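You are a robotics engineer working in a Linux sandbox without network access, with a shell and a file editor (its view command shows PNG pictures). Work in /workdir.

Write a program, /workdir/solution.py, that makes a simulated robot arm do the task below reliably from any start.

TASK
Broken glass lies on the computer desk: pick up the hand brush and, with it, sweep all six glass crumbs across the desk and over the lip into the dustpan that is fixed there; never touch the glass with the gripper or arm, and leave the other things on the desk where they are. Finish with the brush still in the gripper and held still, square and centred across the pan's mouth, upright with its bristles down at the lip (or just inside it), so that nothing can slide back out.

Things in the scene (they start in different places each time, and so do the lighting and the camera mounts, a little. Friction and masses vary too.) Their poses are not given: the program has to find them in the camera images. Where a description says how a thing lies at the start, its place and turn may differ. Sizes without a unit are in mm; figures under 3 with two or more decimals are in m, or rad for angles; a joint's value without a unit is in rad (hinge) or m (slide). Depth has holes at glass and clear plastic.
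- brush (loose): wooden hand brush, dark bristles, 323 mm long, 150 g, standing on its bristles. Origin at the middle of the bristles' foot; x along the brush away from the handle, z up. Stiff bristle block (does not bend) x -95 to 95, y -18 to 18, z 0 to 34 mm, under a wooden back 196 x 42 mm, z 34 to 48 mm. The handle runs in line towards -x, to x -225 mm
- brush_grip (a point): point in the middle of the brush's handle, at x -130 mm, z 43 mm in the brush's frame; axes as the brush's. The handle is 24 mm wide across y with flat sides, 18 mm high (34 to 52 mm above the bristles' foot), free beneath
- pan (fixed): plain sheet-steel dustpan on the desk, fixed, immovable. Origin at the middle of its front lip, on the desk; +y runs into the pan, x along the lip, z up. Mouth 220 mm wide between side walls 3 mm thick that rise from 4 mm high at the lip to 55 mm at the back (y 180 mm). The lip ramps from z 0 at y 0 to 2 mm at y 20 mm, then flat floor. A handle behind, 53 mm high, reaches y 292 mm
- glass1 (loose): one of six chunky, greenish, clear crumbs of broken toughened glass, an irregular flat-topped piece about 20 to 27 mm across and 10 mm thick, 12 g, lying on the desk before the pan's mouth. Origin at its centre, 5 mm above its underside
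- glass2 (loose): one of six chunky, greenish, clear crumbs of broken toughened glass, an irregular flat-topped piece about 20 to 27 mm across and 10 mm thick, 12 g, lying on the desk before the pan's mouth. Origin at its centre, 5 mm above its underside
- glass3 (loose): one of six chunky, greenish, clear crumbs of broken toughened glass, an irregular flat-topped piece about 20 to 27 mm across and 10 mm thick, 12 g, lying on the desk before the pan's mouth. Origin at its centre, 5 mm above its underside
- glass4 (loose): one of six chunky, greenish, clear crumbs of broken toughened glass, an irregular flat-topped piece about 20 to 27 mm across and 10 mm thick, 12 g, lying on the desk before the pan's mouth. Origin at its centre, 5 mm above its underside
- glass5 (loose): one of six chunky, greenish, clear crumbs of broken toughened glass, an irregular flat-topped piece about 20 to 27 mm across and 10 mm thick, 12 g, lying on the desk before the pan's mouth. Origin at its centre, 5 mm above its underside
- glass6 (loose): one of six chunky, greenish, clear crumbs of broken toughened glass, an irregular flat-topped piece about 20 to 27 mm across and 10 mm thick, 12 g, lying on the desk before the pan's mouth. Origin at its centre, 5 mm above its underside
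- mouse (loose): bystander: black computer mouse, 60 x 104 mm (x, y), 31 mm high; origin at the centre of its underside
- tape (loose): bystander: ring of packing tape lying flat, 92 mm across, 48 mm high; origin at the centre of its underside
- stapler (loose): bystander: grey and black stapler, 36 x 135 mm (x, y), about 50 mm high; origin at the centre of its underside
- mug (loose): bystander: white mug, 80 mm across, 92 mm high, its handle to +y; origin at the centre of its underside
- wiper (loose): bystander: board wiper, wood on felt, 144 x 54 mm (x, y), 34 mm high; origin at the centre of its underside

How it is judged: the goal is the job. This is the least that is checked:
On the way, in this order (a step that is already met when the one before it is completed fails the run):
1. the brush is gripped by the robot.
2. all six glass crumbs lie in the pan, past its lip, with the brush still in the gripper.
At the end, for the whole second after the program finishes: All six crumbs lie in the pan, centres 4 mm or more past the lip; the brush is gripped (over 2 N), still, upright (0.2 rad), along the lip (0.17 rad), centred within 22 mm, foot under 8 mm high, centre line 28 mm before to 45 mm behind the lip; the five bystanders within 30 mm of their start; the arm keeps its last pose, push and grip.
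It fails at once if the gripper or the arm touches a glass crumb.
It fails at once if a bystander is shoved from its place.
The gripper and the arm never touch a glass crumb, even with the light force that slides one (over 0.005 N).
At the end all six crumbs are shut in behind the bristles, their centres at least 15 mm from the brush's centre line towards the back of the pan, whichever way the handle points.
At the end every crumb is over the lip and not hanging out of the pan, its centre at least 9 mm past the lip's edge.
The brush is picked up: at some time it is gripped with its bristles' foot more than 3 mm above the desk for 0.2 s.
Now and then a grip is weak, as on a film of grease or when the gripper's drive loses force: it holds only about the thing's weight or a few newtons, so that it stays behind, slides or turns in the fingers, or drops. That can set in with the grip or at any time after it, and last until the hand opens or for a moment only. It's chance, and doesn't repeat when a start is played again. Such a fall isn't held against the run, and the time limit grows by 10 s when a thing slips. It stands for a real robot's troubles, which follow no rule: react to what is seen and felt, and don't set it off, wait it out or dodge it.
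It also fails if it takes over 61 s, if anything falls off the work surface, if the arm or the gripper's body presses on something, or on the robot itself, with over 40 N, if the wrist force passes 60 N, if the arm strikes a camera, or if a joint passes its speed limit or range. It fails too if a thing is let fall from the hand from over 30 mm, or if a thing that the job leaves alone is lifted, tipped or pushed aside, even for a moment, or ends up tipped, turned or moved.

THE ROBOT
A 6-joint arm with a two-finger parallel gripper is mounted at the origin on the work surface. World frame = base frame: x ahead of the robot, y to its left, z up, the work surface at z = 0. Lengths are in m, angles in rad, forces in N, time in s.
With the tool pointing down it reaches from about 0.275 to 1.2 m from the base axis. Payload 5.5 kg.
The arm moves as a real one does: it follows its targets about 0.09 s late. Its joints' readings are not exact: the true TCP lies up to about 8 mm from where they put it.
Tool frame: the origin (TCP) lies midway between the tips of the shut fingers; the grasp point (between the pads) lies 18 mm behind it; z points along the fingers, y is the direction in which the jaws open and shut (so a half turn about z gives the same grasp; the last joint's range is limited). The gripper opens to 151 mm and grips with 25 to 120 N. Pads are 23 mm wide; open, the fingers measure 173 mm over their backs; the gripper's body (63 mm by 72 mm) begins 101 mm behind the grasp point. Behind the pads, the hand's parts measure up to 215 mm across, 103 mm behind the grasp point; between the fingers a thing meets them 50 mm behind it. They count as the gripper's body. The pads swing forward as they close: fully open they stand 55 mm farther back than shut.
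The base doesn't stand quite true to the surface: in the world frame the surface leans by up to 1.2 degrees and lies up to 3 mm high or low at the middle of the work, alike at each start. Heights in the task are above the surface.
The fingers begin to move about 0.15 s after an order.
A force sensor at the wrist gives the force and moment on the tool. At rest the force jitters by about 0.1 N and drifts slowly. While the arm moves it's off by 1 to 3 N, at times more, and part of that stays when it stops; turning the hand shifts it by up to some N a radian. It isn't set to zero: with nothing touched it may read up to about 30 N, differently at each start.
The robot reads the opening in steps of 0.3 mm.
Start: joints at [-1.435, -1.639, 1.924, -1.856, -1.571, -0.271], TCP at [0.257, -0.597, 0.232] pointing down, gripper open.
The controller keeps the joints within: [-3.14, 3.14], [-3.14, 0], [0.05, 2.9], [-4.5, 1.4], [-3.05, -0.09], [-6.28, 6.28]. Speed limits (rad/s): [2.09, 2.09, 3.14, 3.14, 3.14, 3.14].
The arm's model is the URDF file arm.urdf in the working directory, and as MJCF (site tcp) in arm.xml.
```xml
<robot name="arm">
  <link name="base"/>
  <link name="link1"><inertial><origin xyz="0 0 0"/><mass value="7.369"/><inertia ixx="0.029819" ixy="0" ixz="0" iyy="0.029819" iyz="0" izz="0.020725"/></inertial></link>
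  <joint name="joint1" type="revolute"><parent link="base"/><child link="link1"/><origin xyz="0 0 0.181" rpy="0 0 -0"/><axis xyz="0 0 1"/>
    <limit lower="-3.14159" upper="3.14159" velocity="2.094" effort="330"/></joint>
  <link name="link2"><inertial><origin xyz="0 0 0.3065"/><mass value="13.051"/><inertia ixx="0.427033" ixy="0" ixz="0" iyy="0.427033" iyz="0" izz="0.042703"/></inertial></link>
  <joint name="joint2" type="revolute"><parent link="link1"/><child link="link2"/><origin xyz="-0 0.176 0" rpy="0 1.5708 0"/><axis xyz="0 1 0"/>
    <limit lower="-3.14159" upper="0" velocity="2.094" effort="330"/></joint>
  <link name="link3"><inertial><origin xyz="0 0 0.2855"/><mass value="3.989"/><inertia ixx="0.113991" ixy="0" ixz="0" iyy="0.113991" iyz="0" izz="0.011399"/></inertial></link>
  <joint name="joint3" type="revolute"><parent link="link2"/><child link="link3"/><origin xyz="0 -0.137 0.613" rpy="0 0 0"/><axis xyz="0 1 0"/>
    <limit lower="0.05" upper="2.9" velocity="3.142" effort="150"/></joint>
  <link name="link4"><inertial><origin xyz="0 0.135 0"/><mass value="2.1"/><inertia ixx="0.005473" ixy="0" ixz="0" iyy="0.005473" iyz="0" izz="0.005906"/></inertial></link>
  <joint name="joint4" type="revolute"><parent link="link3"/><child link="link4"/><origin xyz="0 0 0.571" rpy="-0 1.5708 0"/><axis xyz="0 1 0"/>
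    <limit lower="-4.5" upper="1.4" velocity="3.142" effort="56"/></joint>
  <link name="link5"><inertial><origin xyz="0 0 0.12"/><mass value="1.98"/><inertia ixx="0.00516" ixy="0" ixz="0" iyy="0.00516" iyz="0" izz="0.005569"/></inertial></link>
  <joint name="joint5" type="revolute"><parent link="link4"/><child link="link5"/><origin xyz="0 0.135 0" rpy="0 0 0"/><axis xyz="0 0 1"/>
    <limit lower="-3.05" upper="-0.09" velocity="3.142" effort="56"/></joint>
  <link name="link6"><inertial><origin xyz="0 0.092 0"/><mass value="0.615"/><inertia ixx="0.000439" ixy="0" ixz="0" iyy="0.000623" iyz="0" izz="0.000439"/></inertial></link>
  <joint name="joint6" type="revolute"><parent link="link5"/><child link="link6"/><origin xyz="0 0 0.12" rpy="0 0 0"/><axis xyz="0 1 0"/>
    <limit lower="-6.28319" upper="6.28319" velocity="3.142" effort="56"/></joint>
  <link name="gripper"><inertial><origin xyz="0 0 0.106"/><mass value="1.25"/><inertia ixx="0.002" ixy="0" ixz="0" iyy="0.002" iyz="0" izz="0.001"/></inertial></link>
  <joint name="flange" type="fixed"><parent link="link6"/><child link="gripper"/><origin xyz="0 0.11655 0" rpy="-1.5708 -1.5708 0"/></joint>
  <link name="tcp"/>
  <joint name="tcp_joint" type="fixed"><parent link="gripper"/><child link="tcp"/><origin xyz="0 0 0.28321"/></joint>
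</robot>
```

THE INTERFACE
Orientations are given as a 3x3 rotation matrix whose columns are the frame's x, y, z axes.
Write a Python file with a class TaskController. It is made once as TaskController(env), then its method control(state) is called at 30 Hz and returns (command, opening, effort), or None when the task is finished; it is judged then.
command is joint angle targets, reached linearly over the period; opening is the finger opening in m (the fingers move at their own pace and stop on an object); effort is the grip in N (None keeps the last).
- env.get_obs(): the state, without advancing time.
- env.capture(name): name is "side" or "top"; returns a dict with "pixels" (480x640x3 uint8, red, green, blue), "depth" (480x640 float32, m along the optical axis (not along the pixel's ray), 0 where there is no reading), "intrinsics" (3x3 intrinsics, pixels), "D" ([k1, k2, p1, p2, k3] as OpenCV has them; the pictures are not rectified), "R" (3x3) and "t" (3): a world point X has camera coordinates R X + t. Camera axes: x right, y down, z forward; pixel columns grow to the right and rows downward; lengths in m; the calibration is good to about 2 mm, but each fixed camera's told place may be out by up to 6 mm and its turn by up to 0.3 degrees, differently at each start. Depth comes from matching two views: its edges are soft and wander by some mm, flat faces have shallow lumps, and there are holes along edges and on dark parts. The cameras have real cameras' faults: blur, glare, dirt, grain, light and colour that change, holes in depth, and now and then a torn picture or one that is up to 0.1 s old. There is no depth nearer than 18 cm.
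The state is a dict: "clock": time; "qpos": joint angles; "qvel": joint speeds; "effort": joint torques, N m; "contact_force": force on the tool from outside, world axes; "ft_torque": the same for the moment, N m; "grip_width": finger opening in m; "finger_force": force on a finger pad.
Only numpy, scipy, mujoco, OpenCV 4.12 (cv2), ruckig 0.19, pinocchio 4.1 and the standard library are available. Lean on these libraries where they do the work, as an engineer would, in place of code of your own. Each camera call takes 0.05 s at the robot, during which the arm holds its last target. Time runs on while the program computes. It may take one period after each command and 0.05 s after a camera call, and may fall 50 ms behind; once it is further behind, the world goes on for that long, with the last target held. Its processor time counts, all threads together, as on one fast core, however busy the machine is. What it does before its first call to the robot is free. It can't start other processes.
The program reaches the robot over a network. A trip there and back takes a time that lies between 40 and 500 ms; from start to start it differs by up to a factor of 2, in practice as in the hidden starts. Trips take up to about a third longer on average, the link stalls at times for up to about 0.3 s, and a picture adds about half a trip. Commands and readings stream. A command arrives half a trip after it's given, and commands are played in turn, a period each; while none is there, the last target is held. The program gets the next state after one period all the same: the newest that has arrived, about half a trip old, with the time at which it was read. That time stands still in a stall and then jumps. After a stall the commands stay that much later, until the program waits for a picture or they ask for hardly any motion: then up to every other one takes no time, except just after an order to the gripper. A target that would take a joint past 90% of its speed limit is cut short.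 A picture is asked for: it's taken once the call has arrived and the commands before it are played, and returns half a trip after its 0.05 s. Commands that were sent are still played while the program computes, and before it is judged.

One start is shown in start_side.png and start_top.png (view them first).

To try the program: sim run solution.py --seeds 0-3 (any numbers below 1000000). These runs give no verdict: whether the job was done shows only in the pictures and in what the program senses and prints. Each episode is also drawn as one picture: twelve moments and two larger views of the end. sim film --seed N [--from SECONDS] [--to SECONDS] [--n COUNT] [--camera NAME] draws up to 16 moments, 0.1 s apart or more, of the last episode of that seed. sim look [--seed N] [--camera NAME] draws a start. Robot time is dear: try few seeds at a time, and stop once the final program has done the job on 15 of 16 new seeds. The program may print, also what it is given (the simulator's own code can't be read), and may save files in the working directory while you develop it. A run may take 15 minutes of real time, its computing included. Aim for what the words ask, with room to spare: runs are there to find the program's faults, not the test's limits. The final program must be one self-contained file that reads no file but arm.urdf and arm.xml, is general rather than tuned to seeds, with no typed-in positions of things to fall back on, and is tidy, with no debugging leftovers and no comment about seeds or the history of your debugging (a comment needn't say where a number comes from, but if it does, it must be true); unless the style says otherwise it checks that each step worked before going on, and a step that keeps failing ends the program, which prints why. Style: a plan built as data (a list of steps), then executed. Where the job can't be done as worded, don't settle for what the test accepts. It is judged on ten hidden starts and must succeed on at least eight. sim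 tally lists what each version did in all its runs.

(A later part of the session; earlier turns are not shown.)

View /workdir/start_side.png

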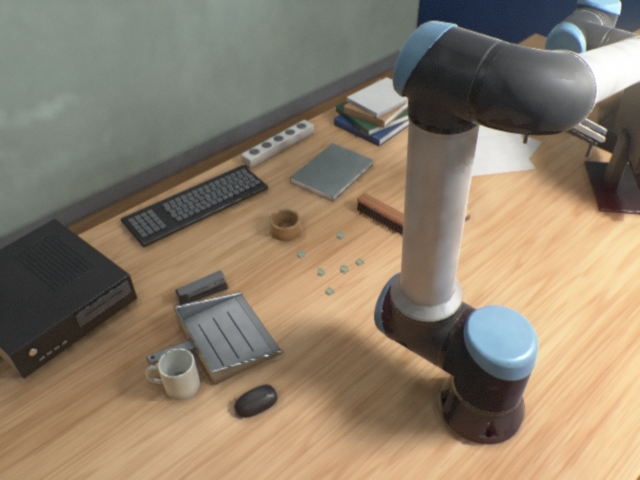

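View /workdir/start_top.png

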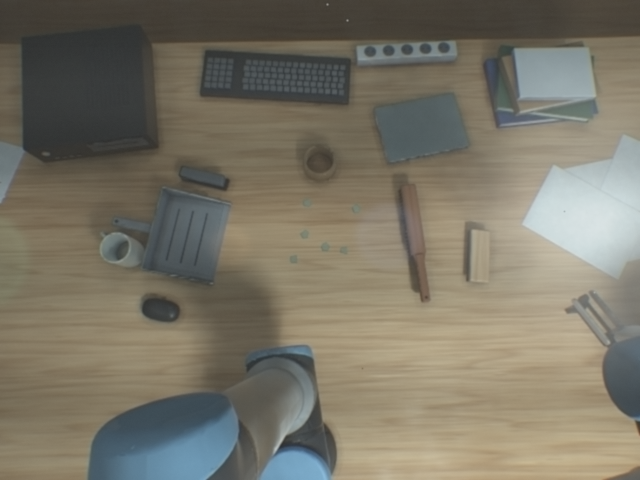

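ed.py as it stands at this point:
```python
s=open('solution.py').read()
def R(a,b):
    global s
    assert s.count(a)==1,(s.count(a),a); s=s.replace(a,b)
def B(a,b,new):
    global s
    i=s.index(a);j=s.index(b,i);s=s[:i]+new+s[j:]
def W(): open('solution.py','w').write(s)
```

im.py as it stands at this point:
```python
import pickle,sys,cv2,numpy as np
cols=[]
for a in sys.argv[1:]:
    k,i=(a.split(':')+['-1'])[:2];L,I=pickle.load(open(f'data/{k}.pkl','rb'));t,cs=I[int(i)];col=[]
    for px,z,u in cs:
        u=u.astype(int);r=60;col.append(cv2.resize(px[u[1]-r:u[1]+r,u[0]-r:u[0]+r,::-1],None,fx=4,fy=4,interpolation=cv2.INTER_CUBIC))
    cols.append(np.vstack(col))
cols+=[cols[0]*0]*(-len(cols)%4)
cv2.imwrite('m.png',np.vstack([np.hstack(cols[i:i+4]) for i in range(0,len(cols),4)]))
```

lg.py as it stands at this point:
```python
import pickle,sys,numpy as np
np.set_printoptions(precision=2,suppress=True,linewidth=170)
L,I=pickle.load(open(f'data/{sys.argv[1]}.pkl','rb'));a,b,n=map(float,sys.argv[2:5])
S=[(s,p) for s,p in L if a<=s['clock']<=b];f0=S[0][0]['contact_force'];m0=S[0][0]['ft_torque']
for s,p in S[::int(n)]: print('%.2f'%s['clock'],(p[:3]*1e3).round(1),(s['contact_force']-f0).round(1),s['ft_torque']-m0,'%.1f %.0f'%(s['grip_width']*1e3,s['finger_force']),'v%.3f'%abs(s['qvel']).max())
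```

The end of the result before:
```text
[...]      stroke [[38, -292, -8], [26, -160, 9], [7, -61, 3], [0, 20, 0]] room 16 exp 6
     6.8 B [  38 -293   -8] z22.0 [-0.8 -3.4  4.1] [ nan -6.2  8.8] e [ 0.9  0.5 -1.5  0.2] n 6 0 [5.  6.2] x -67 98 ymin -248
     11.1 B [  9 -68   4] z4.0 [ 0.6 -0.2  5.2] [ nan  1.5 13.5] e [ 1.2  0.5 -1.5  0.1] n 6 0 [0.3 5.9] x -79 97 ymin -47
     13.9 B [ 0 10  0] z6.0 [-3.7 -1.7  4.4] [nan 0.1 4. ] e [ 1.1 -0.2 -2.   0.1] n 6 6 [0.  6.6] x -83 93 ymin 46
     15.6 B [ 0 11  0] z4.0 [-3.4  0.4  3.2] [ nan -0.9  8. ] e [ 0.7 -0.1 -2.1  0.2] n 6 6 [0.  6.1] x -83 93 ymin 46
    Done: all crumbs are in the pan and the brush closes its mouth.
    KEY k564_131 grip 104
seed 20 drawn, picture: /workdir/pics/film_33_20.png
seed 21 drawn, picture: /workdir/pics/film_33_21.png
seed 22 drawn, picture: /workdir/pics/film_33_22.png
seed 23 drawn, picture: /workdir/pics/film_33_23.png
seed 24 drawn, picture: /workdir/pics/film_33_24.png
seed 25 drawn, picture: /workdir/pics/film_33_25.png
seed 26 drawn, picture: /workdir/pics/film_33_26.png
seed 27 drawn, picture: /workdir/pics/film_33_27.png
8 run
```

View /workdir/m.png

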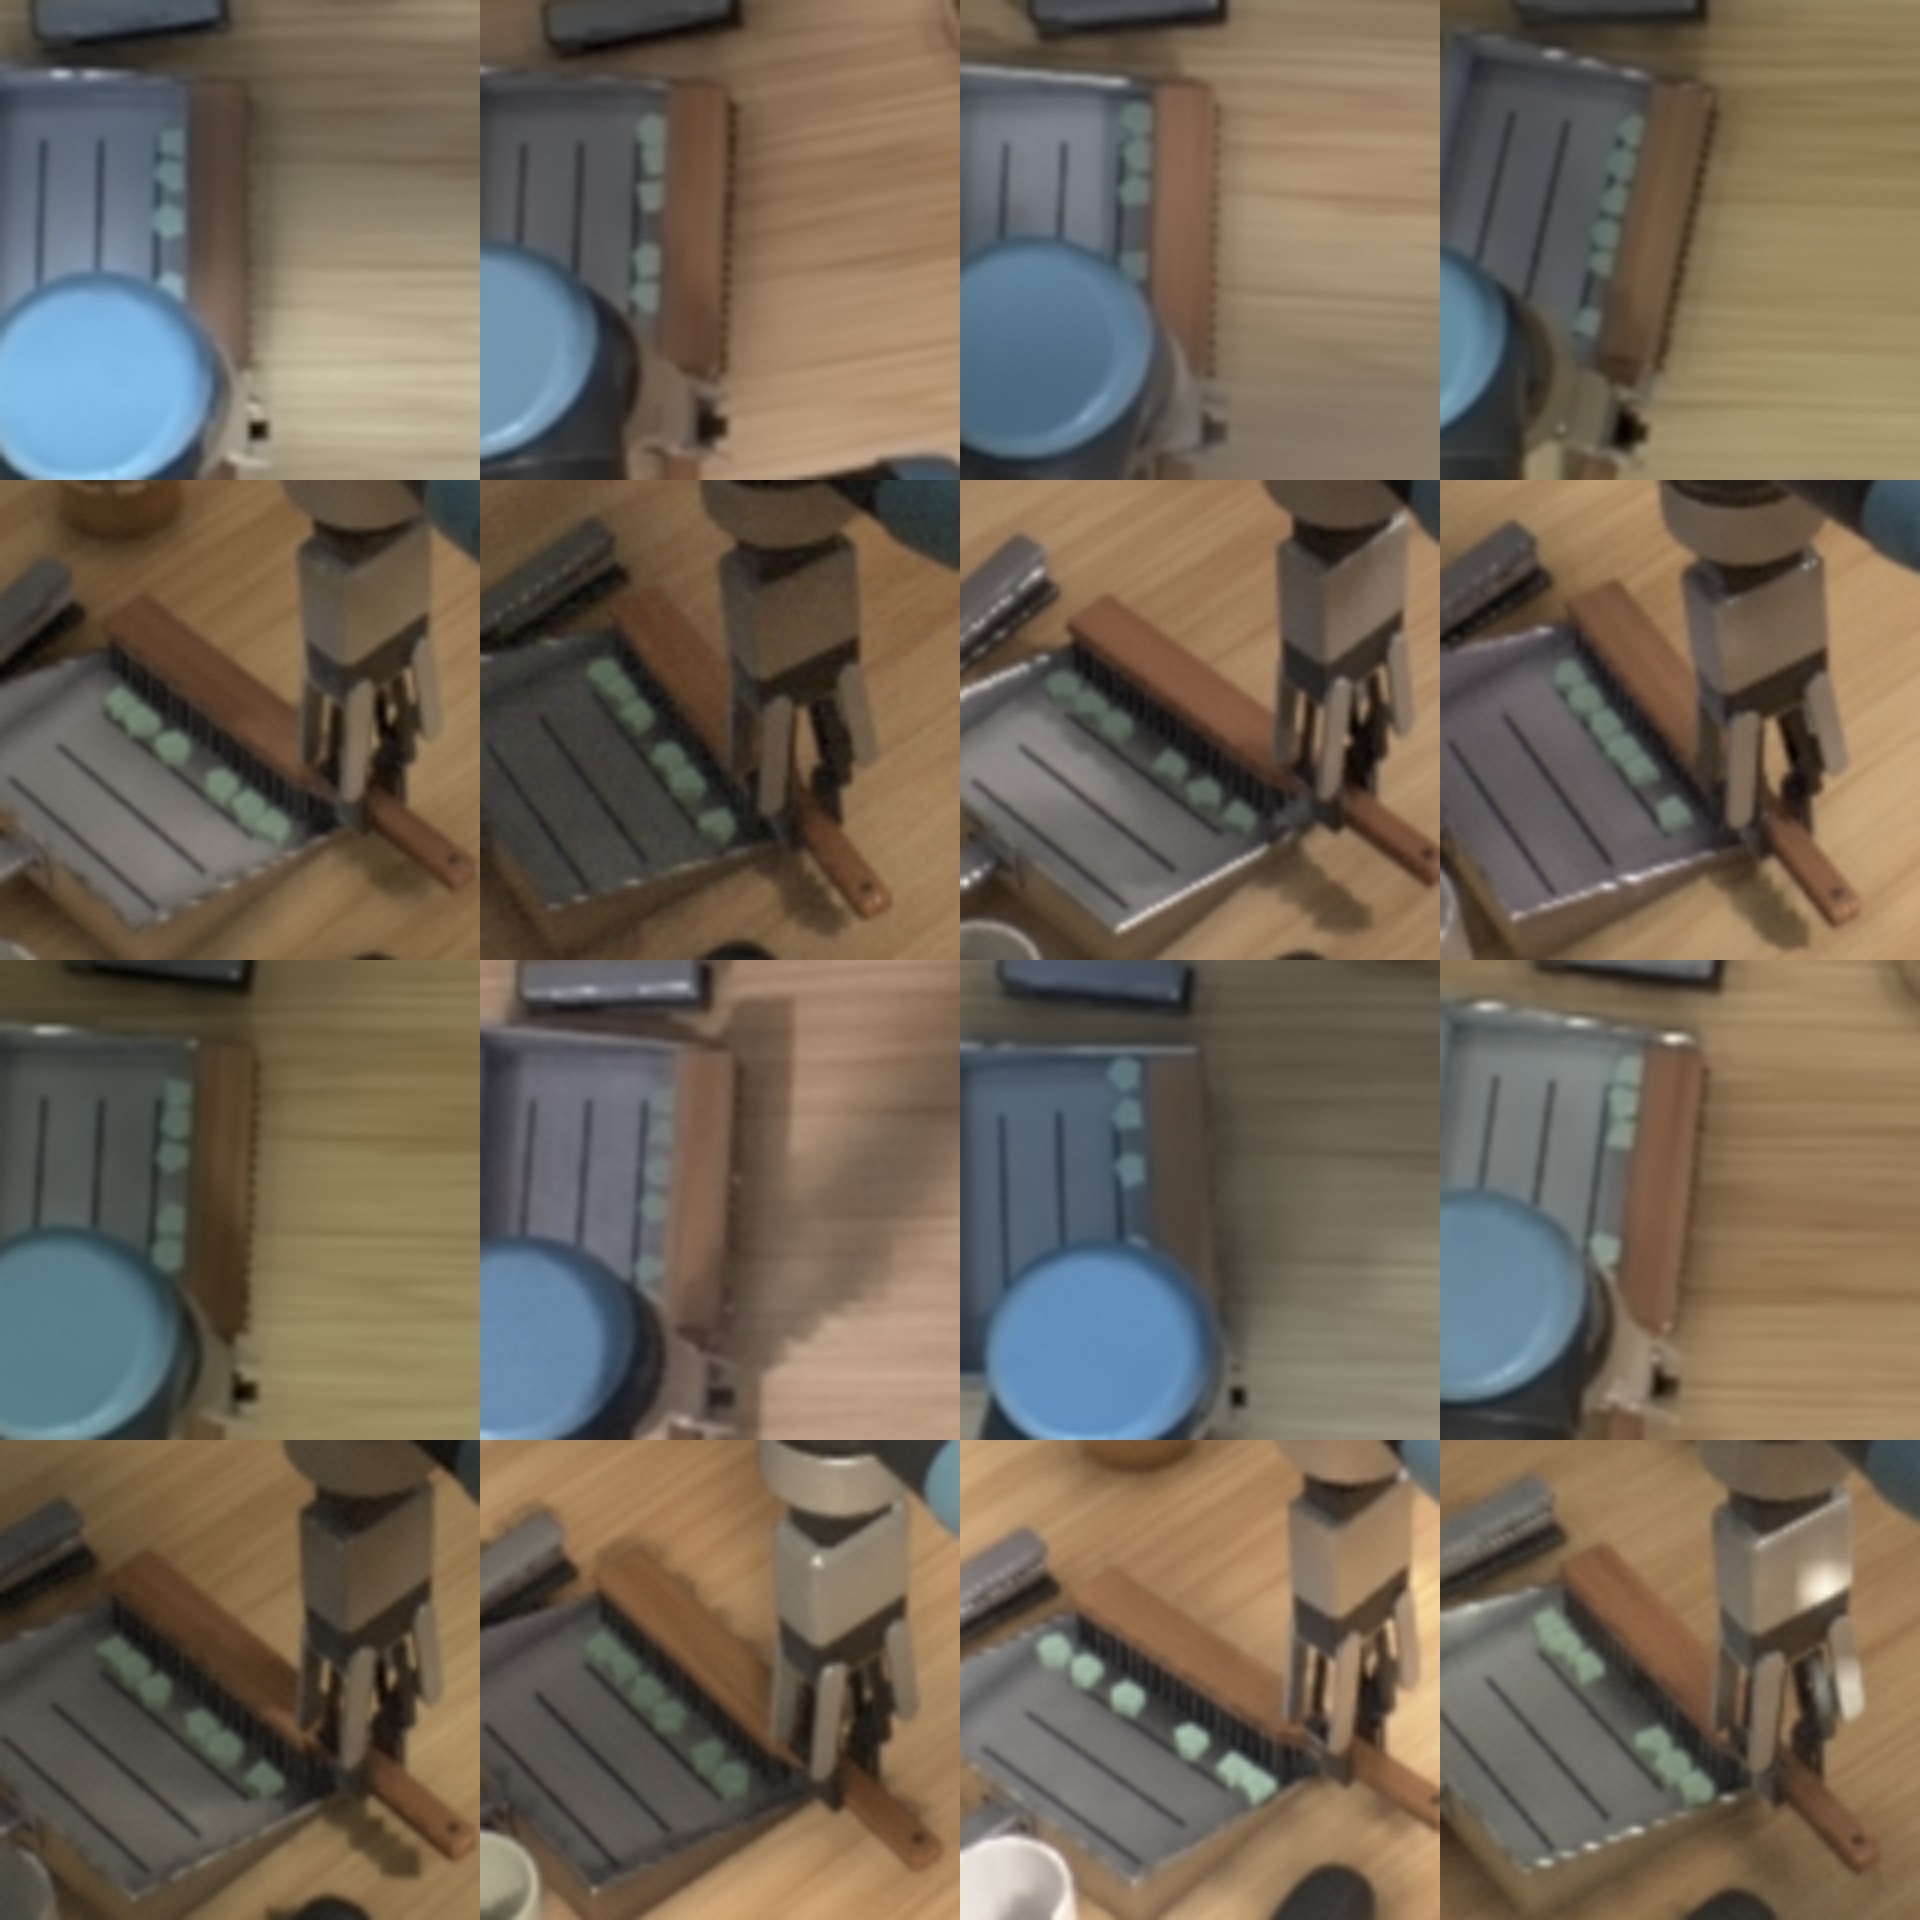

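```bash
cd /workdir; python - <<'E'
from ed import *
R("np.linspace(-0.004, 0.011, 16)","np.linspace(0.0, 0.006, 7)")
R("(0.0025 if plain else","(0.0035 if plain else")
R("desk.sum() <= 0.4 * rim.sum()","desk.sum() <= 0.25 * rim.sum()")
B("        top, side = (np.reshape(","        self.top.shift(",'''        top, side = (np.reshape([[*points.mean(0), area] for points, area in camera.glass()], (-1, 3))
                     for camera in self.cameras)
        distance, nearest = cKDTree(top[:, :2]).query(side[:, :2])
        top, side = top[nearest[distance < 0.03]], side[distance < 0.03]
        if len(top) < 3:
            raise StepFailed("the two cameras do not see the same crumbs")
        # Crumbs that touch hide a little of each other.
        self.crumb_area = {self.top: 0.97 * top[:, 2].mean(), self.side: 0.97 * side[:, 2].mean()}
        apart = np.median(top - side, axis=0)[:2]
''')
B("        self.crumb_area = {}","        if not self.count_crumbs():\n            raise StepFailed(f\"found","")
R('''        self.mouth_closed = False
        if self.lift() < self.CARRY - 0.002:
            yield from self.raise_to(self.CARRY)
            yield from self.inspect()
        path, lift''','''        path, lift''')
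R('''see what it did."""
''','''see what it did."""
        self.mouth_closed = False
        if self.lift() < self.CARRY - 0.002:
            yield from self.raise_to(self.CARRY)
            yield from self.inspect()
''')
R('''        for _ in range(MAX_REPEATS):
            if step.until(self.job):
                return
            yield from step.action(self.job)
        raise StepFailed("repeating it does not get the job done")''','''        repeats = 0
        while not step.until(self.job):
            if (repeats := repeats + 1) > MAX_REPEATS:
                raise StepFailed("repeating it does not get the job done")
            yield from step.action(self.job)''')
R("MAX_REPEATS = 7","MAX_REPEATS = 4")
R('raise StepFailed("repeating it does not get the job done")','raise NoProgress(f"not done after {MAX_REPEATS} repeats")')
R("class Blocked(",'class NoProgress(StepFailed):\n    """Repeating a step does not get it done."""\n\n\nclass Blocked(')
R('''>= step.tries:
                    print(f"Giving up: '{step.name}' failed {step.tries} times.")''','''>= step.tries or isinstance(reason, NoProgress):
                    print(f"Giving up: the step '{step.name}' keeps failing.")''')
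R("MAX_REPEATS = 4","MAX_REPEATS = 5")
W()
E
cat > inj.py <<'E'
_T2=TaskController
class TaskController(_T2):
    def control(s,st):
        c=super().control(st)
        t0={547:6.3,615:14.3,550:16.3,572:4.6}[min((547,615,550,572),key=lambda k:abs(k+.5-s.job.pan[0]*1e3))]
        if c is not None and t0<st['clock']<t0+.5 and c[1]==0: c=(c[0],.027,c[2])
        return c
E
cat solution.py dbg.py inj.py > dev.py; sim run dev.py --seeds 20-23 | tee run2.log | cut -c1-170; python im.py $(grep KEY run2.log | awk '{print $2}')
```

View /workdir/m.png

```text
seed 20: ran (28.74 s, 0.98 s of it while the program computed)
  peaks (forces smoothed over 0.04 s; joint_speed as a share of its limit): {'wrist_N': 30.51, 'joint_speed': 0.34}
  printed:
     5.1 B [  78 -388   22] z22.0 [-0.5 -1.5  2. ] [ nan -1.6 17.4] e [ 0.4 -1.  -0.1 -0.2] n 6 0 [6.2 6.2] x -51 125 ymin -240
     stroke [[82, -318, 12], [22, -197, 18], [5, -61, -1], [-3, 20, 0]] room 16 exp 6
    6.6 s, sweep: the grip has changed to 46 N at 21.5 mm
     16.2 B [  96 -341    5] z22.0 [ 4.7 -0.2  4.6] [ nan -4.3 16.3] e [ 0.3 -0.1  1.1 -0. ] n 6 0 [6.2 6.2] x -51 125 ymin -240
     stroke [[117, -305, 22], [22, -196, 20], [4, -79, -4], [-2, 20, 0]] room 18 exp 6
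     17.9 B [ 118 -306   22] z22.0 [ 2.3 -2.   4.2] [ nan -4.4 13.3] e [ 1.6 -0.4  0.5 -0.3] n 6 0 [6.2 6.2] x -51 125 ymin -240
     22.3 B [  5 -67  -4] z4.0 [3.7 0.7 5.5] [ nan  1.2 11.7] e [ 2.4 -0.4  0.7 -0.1] n 6 0 [1.8 6.1] x -74 84 ymin -43
     25.2 B [-1 11  0] z6.0 [-4.2  0.   5.5] [nan 1.7 6.6] e [ 2.  -0.3  0.5 -0.1] n 6 6 [0.  6.3] x -79 81 ymin 45
     26.6 B [-1 11  0] z4.6 [-5.6 -0.1  5.5] [ nan -0.9  6.4] e [ 1.4 -0.3  0.2 -0.2] n 6 6 [0.  6.3] x -79 81 ymin 45
    Done: all crumbs are in the pan and the brush closes its mouth.
    KEY k547_85 grip 104
seed 21: ran (28.56 s, 1.43 s of it while the program computed)
  peaks (forces smoothed over 0.04 s; joint_speed as a share of its limit): {'wrist_N': 10.71, 'joint_speed': 0.36}
  printed:
     5.2 B [  74 -471  -13] z22.0 [-1.9  2.6  3. ] [ nan -5.7 14.2] e [ 0.6  1.8 -0.4  0.3] n 6 0 [6.2 6.2] x -101 82 ymin -310
     stroke [[50, -379, 16], [-24, -227, 8], [-9, -52, 0], [2, 20, 0]] room 14 exp 6
     7.7 B [  49 -379   16] z22.0 [-1.4  1.3  2.7] [nan  0.  5.] e [-0.3  2.2  0.1  0.5] n 6 0 [6.2 6.2] x -101 82 ymin -310
     12.7 B [ -9 -62   0] z4.0 [2.8 0.5 3. ] [ nan -2.1 -2.5] e [0.2 2.4 0.4 0.5] n 6 0 [0.  5.5] x -93 67 ymin -33
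    14.6 s, sweep: the grip has changed to 20 N at 23.0 mm
     17.9 B [-4  9  0] z22.0 [-7.3 -4.   4.9] [ nan -5.7 16.6] e [-0.6  1.1 -3.   0.4] n 6 6 [0.  6.2] x -82 79 ymin 38
     stroke [[-41, -78, 0], [-33, -80, 3], [1, -48, 0], [-1, 20, 0]] room 18 exp 6
     19.8 B [-40 -79   0] z22.0 [ 2.9 -2.   4.3] [ nan -2.4  5.7] e [-0.5  0.4 -1.6  0.4] n 6 6 [4.1 6.3] x -82 79 ymin 38
     24.4 B [-1 10  0] z6.0 [-3.5 -1.9  4.2] [nan nan nan] e [-0.9 -0.1 -2.2  0.4] n 6 6 [1.1 6.1] x -82 80 ymin 47
     26.4 B [ 0 11  0] z3.1 [-0.  -0.2  3.7] [nan nan nan] e [-0.9 -0.2 -2.2  0.4] n 6 6 [1.2 6.1] x -82 80 ymin 47
    Done: all crumbs are in the pan and the brush closes its mouth.
    KEY k615_145 grip 103
seed 22: ran (31.07 s, 0.88 s of it while the program computed)
  peaks (forces smoothed over 0.04 s; joint_speed as a share of its limit): {'wrist_N': 10.26, 'joint_speed': 0.31}
  printed:
     5.5 B [  21 -347   16] z22.0 [-1.5  2.   2.2] [ nan -2.1 12. ] e [-0.5  1.3 -0.4  0.2] n 6 0 [6.2 6.2] x -71 94 ymin -260
     stroke [[-7, -311, -1], [19, -172, -3], [4, -58, 0], [-1, 20, 0]] room 17 exp 6
     7.7 B [  -7 -312   -1] z22.0 [ 0.  -1.6  2. ] [ nan -1.3 13.3] e [-1.2  0.5  0.5  0.1] n 6 0 [6.2 6.2] x -71 94 ymin -260
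     12.1 B [  5 -61   0] z4.0 [2.9 4.3 1.7] [nan 1.9 4.4] e [ 0.2  2.  -0.3  0.4] n 6 0 [0.5 6. ] x -75 90 ymin -37
     15.0 B [-1 11  0] z6.0 [-3.9 -0.   0.5] [ nan -2.6  4.9] e [-0.2  2.1 -0.5  0.3] n 6 6 [0.  6.1] x -79 88 ymin 43
     16.8 B [ 0 11  0] z4.3 e [-0.2  2.1 -0.5  0.3] n 6 6 [0.  6.1] x -79 88 ymin 43
    16.8 s, close the mouth: the grip has changed to 0 N at 27.1 mm
     20.0 B [-2 10  0] z22.0 [-4.2 -2.8  3.8] [ nan -1.8 14. ] e [-0.7  1.2 -2.3  0.3] n 6 6 [0.9 6.1] x -79 88 ymin 43
     stroke [[-33, -81, 0], [9, -55, 1], [0, -37, 1], [1, 20, 0]] room 18 exp 6
     22.0 B [-31 -82   0] z22.0 [ 2.7 -2.   4.3] [nan 2.5 2.2] e [-0.5  0.5 -0.9  0.3] n 6 6 [4.3 6.1] x -79 88 ymin 43
     26.6 B [-1 11  0] z6.0 [-5.1 -0.2  2.9] [ nan -0.8  6.3] e [-0.9  0.4 -1.8  0.2] n 6 6 [0.  6.2] x -78 87 ymin 47
     28.8 B [ 0 11  0] z2.9 [-0.8 -0.2  1.9] [ nan -2.   6.3] e [-0.9  0.4 -1.9  0.2] n 6 6 [0.  6.2] x -78 87 ymin 47
    Done: all crumbs are in the pan and the brush closes its mouth.
    KEY k550_104 grip 104
seed 23: ran (28.6 s, 0.64 s of it while the program computed)
  peaks (forces smoothed over 0.04 s; joint_speed as a share of its limit): {'wrist_N': 29.86, 'joint_speed': 0.45}
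  printed:
     5.0 B [  86 -423    4] z22.0 e [0. 0. 0. 0.] n 6 0 [6.2 6.2] x -40 114 ymin -303
    5.0 s, look: the grip has changed to 0 N at 27.1 mm
     14.5 B [  58 -390   40] z22.0 [-1.3  0.1  2.9] [ nan -2.4 14.6] e [-0.1  0.  -0.3  0. ] n 6 0 [6.2 6.7] x -40 114 ymin -303
     stroke [[55, -358, 0], [29, -195, 4], [0, -35, 2], [-1, 20, 0]] room 18 exp 6
     16.6 B [  58 -359    0] z22.0 [ 7.9 -0.1  3.7] [ nan -1.7 10.7] e [ 0.6 -1.7  1.7  0.9] n 6 0 [6.2 6.2] x -40 114 ymin -303
     21.7 B [  8 -64   2] z4.0 [8.6 4.  2.6] [ nan -2.1 11.3] e [ 3.2 -1.3  1.6  1.7] n 6 0 [0.  5.5] x -62 76 ymin -40
     24.6 B [ 0 12  0] z6.0 [1.6 2.  1.6] [ nan -4.9  2.3] e [ 3.9 -0.8  1.2  1.8] n 6 6 [0.  5.9] x -66 73 ymin 45
     26.5 B [ 0 12  0] z2.6 [0.4 2.  0.5] [ nan -4.4  2.4] e [ 4.3 -0.2  0.9  1.9] n 6 6 [0.  5.9] x -66 73 ymin 45
    Done: all crumbs are in the pan and the brush closes its mouth.
    KEY k572_186 grip 104
seed 20 drawn, picture: /workdir/pics/film_37_20.png
seed 21 drawn, picture: /workdir/pics/film_37_21.png
seed 22 drawn, picture: /workdir/pics/film_37_22.png
seed 23 drawn, picture: /workdir/pics/film_37_23.png
4 run
```

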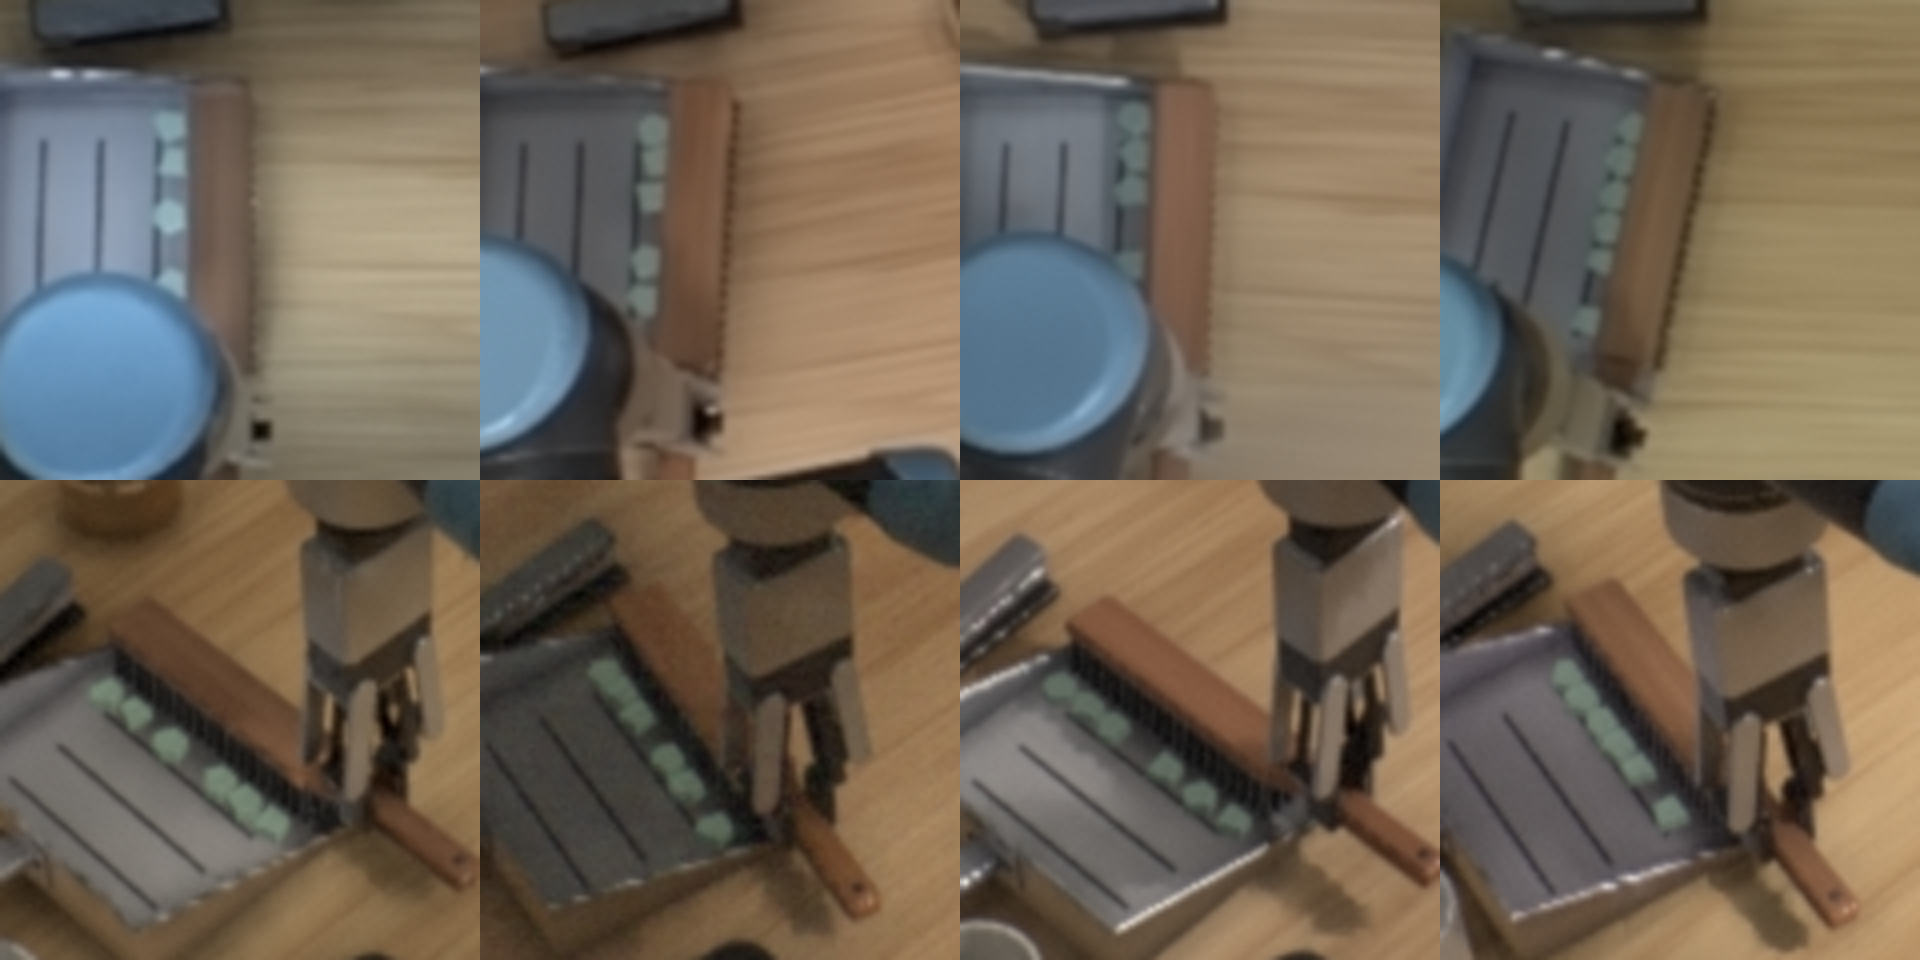

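```bash
cd /workdir; python lg.py k572_186 4.4 8.2 3; echo; python lg.py k547_85 6.2 9.8 3
```

```text
4.40 [ 447.  -231.7   29.1] [0. 0. 0.] [0. 0. 0.] 18.0 103 v0.002
4.49 [ 447.  -231.7   32.4] [ 0.3 -0.3  0.1] [-0.02 -0.04 -0.  ] 18.0 103 v0.002
4.60 [ 447.  -231.7   42. ] [  2.7  -1.8 -10.7] [-0.71 -0.36 -0.08] 17.7 103 v0.084
4.69 [ 447.  -231.7   50. ] [  2.   -1.4 -11.5] [-0.61 -0.18 -0.07] 17.7 103 v0.208
4.79 [ 447.  -231.7   51.5] [ 2.6 -1.3 -9.8] [-0.64 -0.21 -0.08] 17.7 103 v0.210
4.89 [ 447.  -231.7   51.5] [ 1.4 -2.  -8. ] [-0.65 -0.36 -0.07] 25.6 0 v0.068
4.98 [ 447.  -231.7   51.5] [ 2.2 -1.4 -8.6] [-0.65 -0.36 -0.07] 27.1 0 v0.010
5.10 [ 447.  -231.7   51.5] [ 2.1 -1.7 -8.9] [-0.65 -0.37 -0.08] 27.1 0 v0.002
5.19 [ 447.  -231.7   51.5] [ 2.2 -1.8 -9.4] [-0.65 -0.36 -0.07] 27.1 0 v0.002
5.29 [ 447.  -231.7   51.5] [ 1.7 -1.6 -9.1] [-0.65 -0.37 -0.07] 27.1 0 v0.003
5.39 [ 447.  -231.7   50.9] [ 2.  -1.8 -9.4] [-0.65 -0.36 -0.07] 13.9 0 v0.002
5.49 [ 447.  -231.7   49.1] [ 1.9 -1.8 -9. ] [-0.64 -0.35 -0.07] 0.3 0 v0.009
5.59 [ 447.  -231.7   47.3] [ 1.8 -1.8 -9.2] [-0.65 -0.36 -0.07] 0.0 0 v0.041
5.69 [ 447.  -231.7   45.5] [ 1.7 -1.5 -9.1] [-0.65 -0.36 -0.07] 0.0 0 v0.042
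5.79 [ 447.  -231.7   43.7] [ 0.2 -1.4 -5.2] [-0.61  0.13 -0.08] 0.0 2 v0.045
5.89 [ 447.  -231.7   41.9] [ 0.4 -1.6 -5.3] [-0.62  0.1  -0.08] 0.0 2 v0.044
5.98 [ 447.  -231.7   40.1] [ 0.5 -1.5 -5.3] [-0.61  0.07 -0.07] 0.0 2 v0.045
6.09 [ 447.  -231.7   38.3] [ 0.6 -1.9 -5.7] [-0.62  0.04 -0.08] 0.0 2 v0.045
6.19 [ 447.  -231.7   36.5] [ 0.9 -2.1 -6.2] [-0.62  0.01 -0.07] 0.0 1 v0.045
6.29 [ 447.  -231.7   34.7] [ 0.7 -1.3 -6.7] [-0.62 -0.01 -0.08] 0.0 1 v0.048
6.39 [ 447.  -231.7   36.7] [-3.2  1.5 14.4] [ 0.62  1.55 -0.08] 0.0 12 v0.048
6.49 [ 447.  -231.7   36.7] [-0.1 -1.   4.4] [-0.35  0.23 -0.09] 0.0 7 v0.045
6.59 [ 447.  -231.7   36.7] [ 3.  -3.  -5.6] [-0.89 -0.79 -0.08] 0.0 2 v0.011
6.69 [ 447.  -231.7   36.7] [ 2.3 -1.5 -8. ] [-0.44 -0.41 -0.06] 12.9 1 v0.002
6.79 [ 447.  -231.7   36.7] [ 2.5 -1.7 -8. ] [-0.58 -0.58 -0.05] 29.1 1 v0.005
6.89 [ 447.  -231.7   36.7] [ 2.3 -1.8 -8.2] [-0.59 -0.6  -0.05] 45.0 1 v0.003
6.99 [ 447.  -231.7   36.7] [ 2.6 -1.5 -8. ] [-0.58 -0.61 -0.05] 61.0 1 v0.003
7.06 [ 447.  -231.7   36.7] [ 2.9 -1.8 -7.1] [-0.72 -0.72 -0.04] 69.6 1 v0.005
7.06 [ 447.  -231.7   36.7] [ 2.9 -1.8 -7.1] [-0.72 -0.72 -0.04] 69.6 1 v0.005
7.75 [ 447.  -231.7   37.3] [ 2.2 -2.  -7.4] [-0.67 -0.38 -0.07] 70.1 1 v0.001
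7.86 [ 447.  -231.7   46.3] [ 2.4 -1.9 -8.5] [-0.59 -0.57 -0.05] 70.1 1 v0.020
7.95 [ 447.  -231.7   69.2] [  2.9  -1.2 -10.6] [-0.58 -0.59 -0.05] 70.1 1 v0.199
8.05 [ 447.  -231.7   96.2] [  3.2  -1.4 -13.1] [-0.65 -0.34 -0.07] 70.1 0 v0.511
8.15 [ 447.  -231.7  115. ] [ 2.6 -2.2 -9.5] [-0.65 -0.35 -0.06] 70.1 0 v0.603

6.21 [ 494.  -336.6   51.6] [0. 0. 0.] [0. 0. 0.] 17.5 104 v0.143
6.30 [ 492.9 -315.4   51.6] [-1.2  0.6  0.2] [-0.09  0.   -0.01] 17.5 104 v0.363
6.41 [ 491.9 -291.9   51.6] [-0.6  0.6 -0.4] [0.03 0.01 0.  ] 17.5 104 v0.621
6.51 [ 491.4 -272.8   51.6] [-0.   2.6 -1.4] [0.36 0.02 0.  ] 17.5 104 v0.699
6.60 [ 491.3 -266.4   51.6] [0.6 2.9 0.5] [ 0.51 -0.15  0.01] 25.8 0 v0.610
6.71 [ 491.3 -266.4   51.6] [-1.4  5.6  1. ] [ 0.84 -0.12  0.02] 27.1 0 v0.259
6.80 [ 491.3 -266.4   51.6] [-0.1  2.7  1. ] [ 0.41 -0.15  0.02] 27.1 0 v0.038
6.91 [ 491.3 -266.4   51.6] [-0.2  1.9  0.8] [ 0.31 -0.15  0.02] 27.1 0 v0.004
7.00 [ 491.3 -266.4   51.6] [-0.4  2.   1.1] [ 0.31 -0.15  0.02] 27.1 0 v0.001
7.11 [ 491.3 -266.4   51.6] [-0.2  2.1  0.6] [ 0.32 -0.15  0.02] 12.7 0 v0.003
7.21 [ 491.3 -266.4   51.6] [-0.6  2.1  1.1] [ 0.31 -0.14  0.02] 0.3 0 v0.003
7.31 [ 491.3 -266.4   49.8] [-0.4  2.1  0.8] [ 0.32 -0.15  0.02] 0.0 0 v0.003
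7.41 [ 491.3 -266.4   48. ] [-0.2  2.2  0.9] [ 0.32 -0.15  0.02] 0.0 0 v0.035
7.51 [ 491.3 -266.4   46.2] [-0.5  2.2  1.1] [ 0.31 -0.15  0.01] -0.0 0 v0.042
7.61 [ 491.3 -266.4   44.4] [-0.2  2.   0.4] [ 0.32 -0.15  0.02] -0.0 0 v0.042
7.71 [ 491.3 -266.4   42.6] [-1.6  2.   5.8] [0.21 0.31 0.02] 0.0 2 v0.044
7.81 [ 491.3 -266.4   40.8] [-1.4  2.1  5.4] [0.21 0.28 0.02] 0.0 2 v0.042
7.90 [ 491.3 -266.4   39. ] [-1.5  2.1  5.2] [0.21 0.25 0.02] 0.0 2 v0.041
8.01 [ 491.3 -266.4   37.2] [-1.4  2.1  4.8] [0.21 0.22 0.01] 0.0 2 v0.040
8.10 [ 491.3 -266.4   35.4] [-1.4  2.   4.5] [0.21 0.18 0.02] 0.0 2 v0.041
8.20 [ 491.3 -266.4   33.6] [-0.3  3.1  7.4] [ 0.53 -0.12  0.03] 0.0 4 v0.043
8.30 [ 491.3 -266.4   36.5] [-7.   5.3 32.7] [1.49 1.91 0.01] 0.0 16 v0.048
8.40 [ 491.3 -266.4   36.5] [0.3 1.7 6.4] [ 0.15 -0.58  0.02] 0.0 2 v0.043
8.50 [ 491.3 -266.4   36.5] [-1.   1.1  4.4] [-0.05 -0.07  0.01] 2.5 2 v0.007
8.60 [ 491.3 -266.4   36.5] [-0.5  2.2  2.6] [ 0.33 -0.14  0.01] 18.2 1 v0.002
8.70 [ 491.3 -266.4   36.5] [-0.3  2.   0.6] [ 0.32 -0.14  0.02] 34.4 0 v0.002
8.81 [ 491.3 -266.4   36.5] [-0.3  2.   1. ] [ 0.32 -0.15  0.02] 51.6 0 v0.001
8.90 [ 491.3 -266.4   36.5] [-0.6  1.9  0.9] [ 0.33 -0.15  0.02] 66.3 0 v0.002
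9.01 [ 491.3 -266.4   36.5] [-0.2  2.1  0.6] [ 0.31 -0.15  0.02] 70.1 0 v0.002
9.10 [ 491.3 -266.4   36.6] [-0.2  2.   0.6] [ 0.32 -0.14  0.02] 70.1 0 v0.003
9.57 [ 491.3 -266.4   41.6] [-0.2  2.1  0.6] [ 0.31 -0.15  0.03] 70.1 0 v0.002
9.67 [ 491.3 -266.4   60.4] [-0.7  2.  -0.5] [ 0.31 -0.17  0.03] 70.1 0 v0.117
9.76 [ 491.3 -266.4   87.5] [-0.9  2.  -1.2] [ 0.32 -0.13  0.02] 70.1 0 v0.389
```

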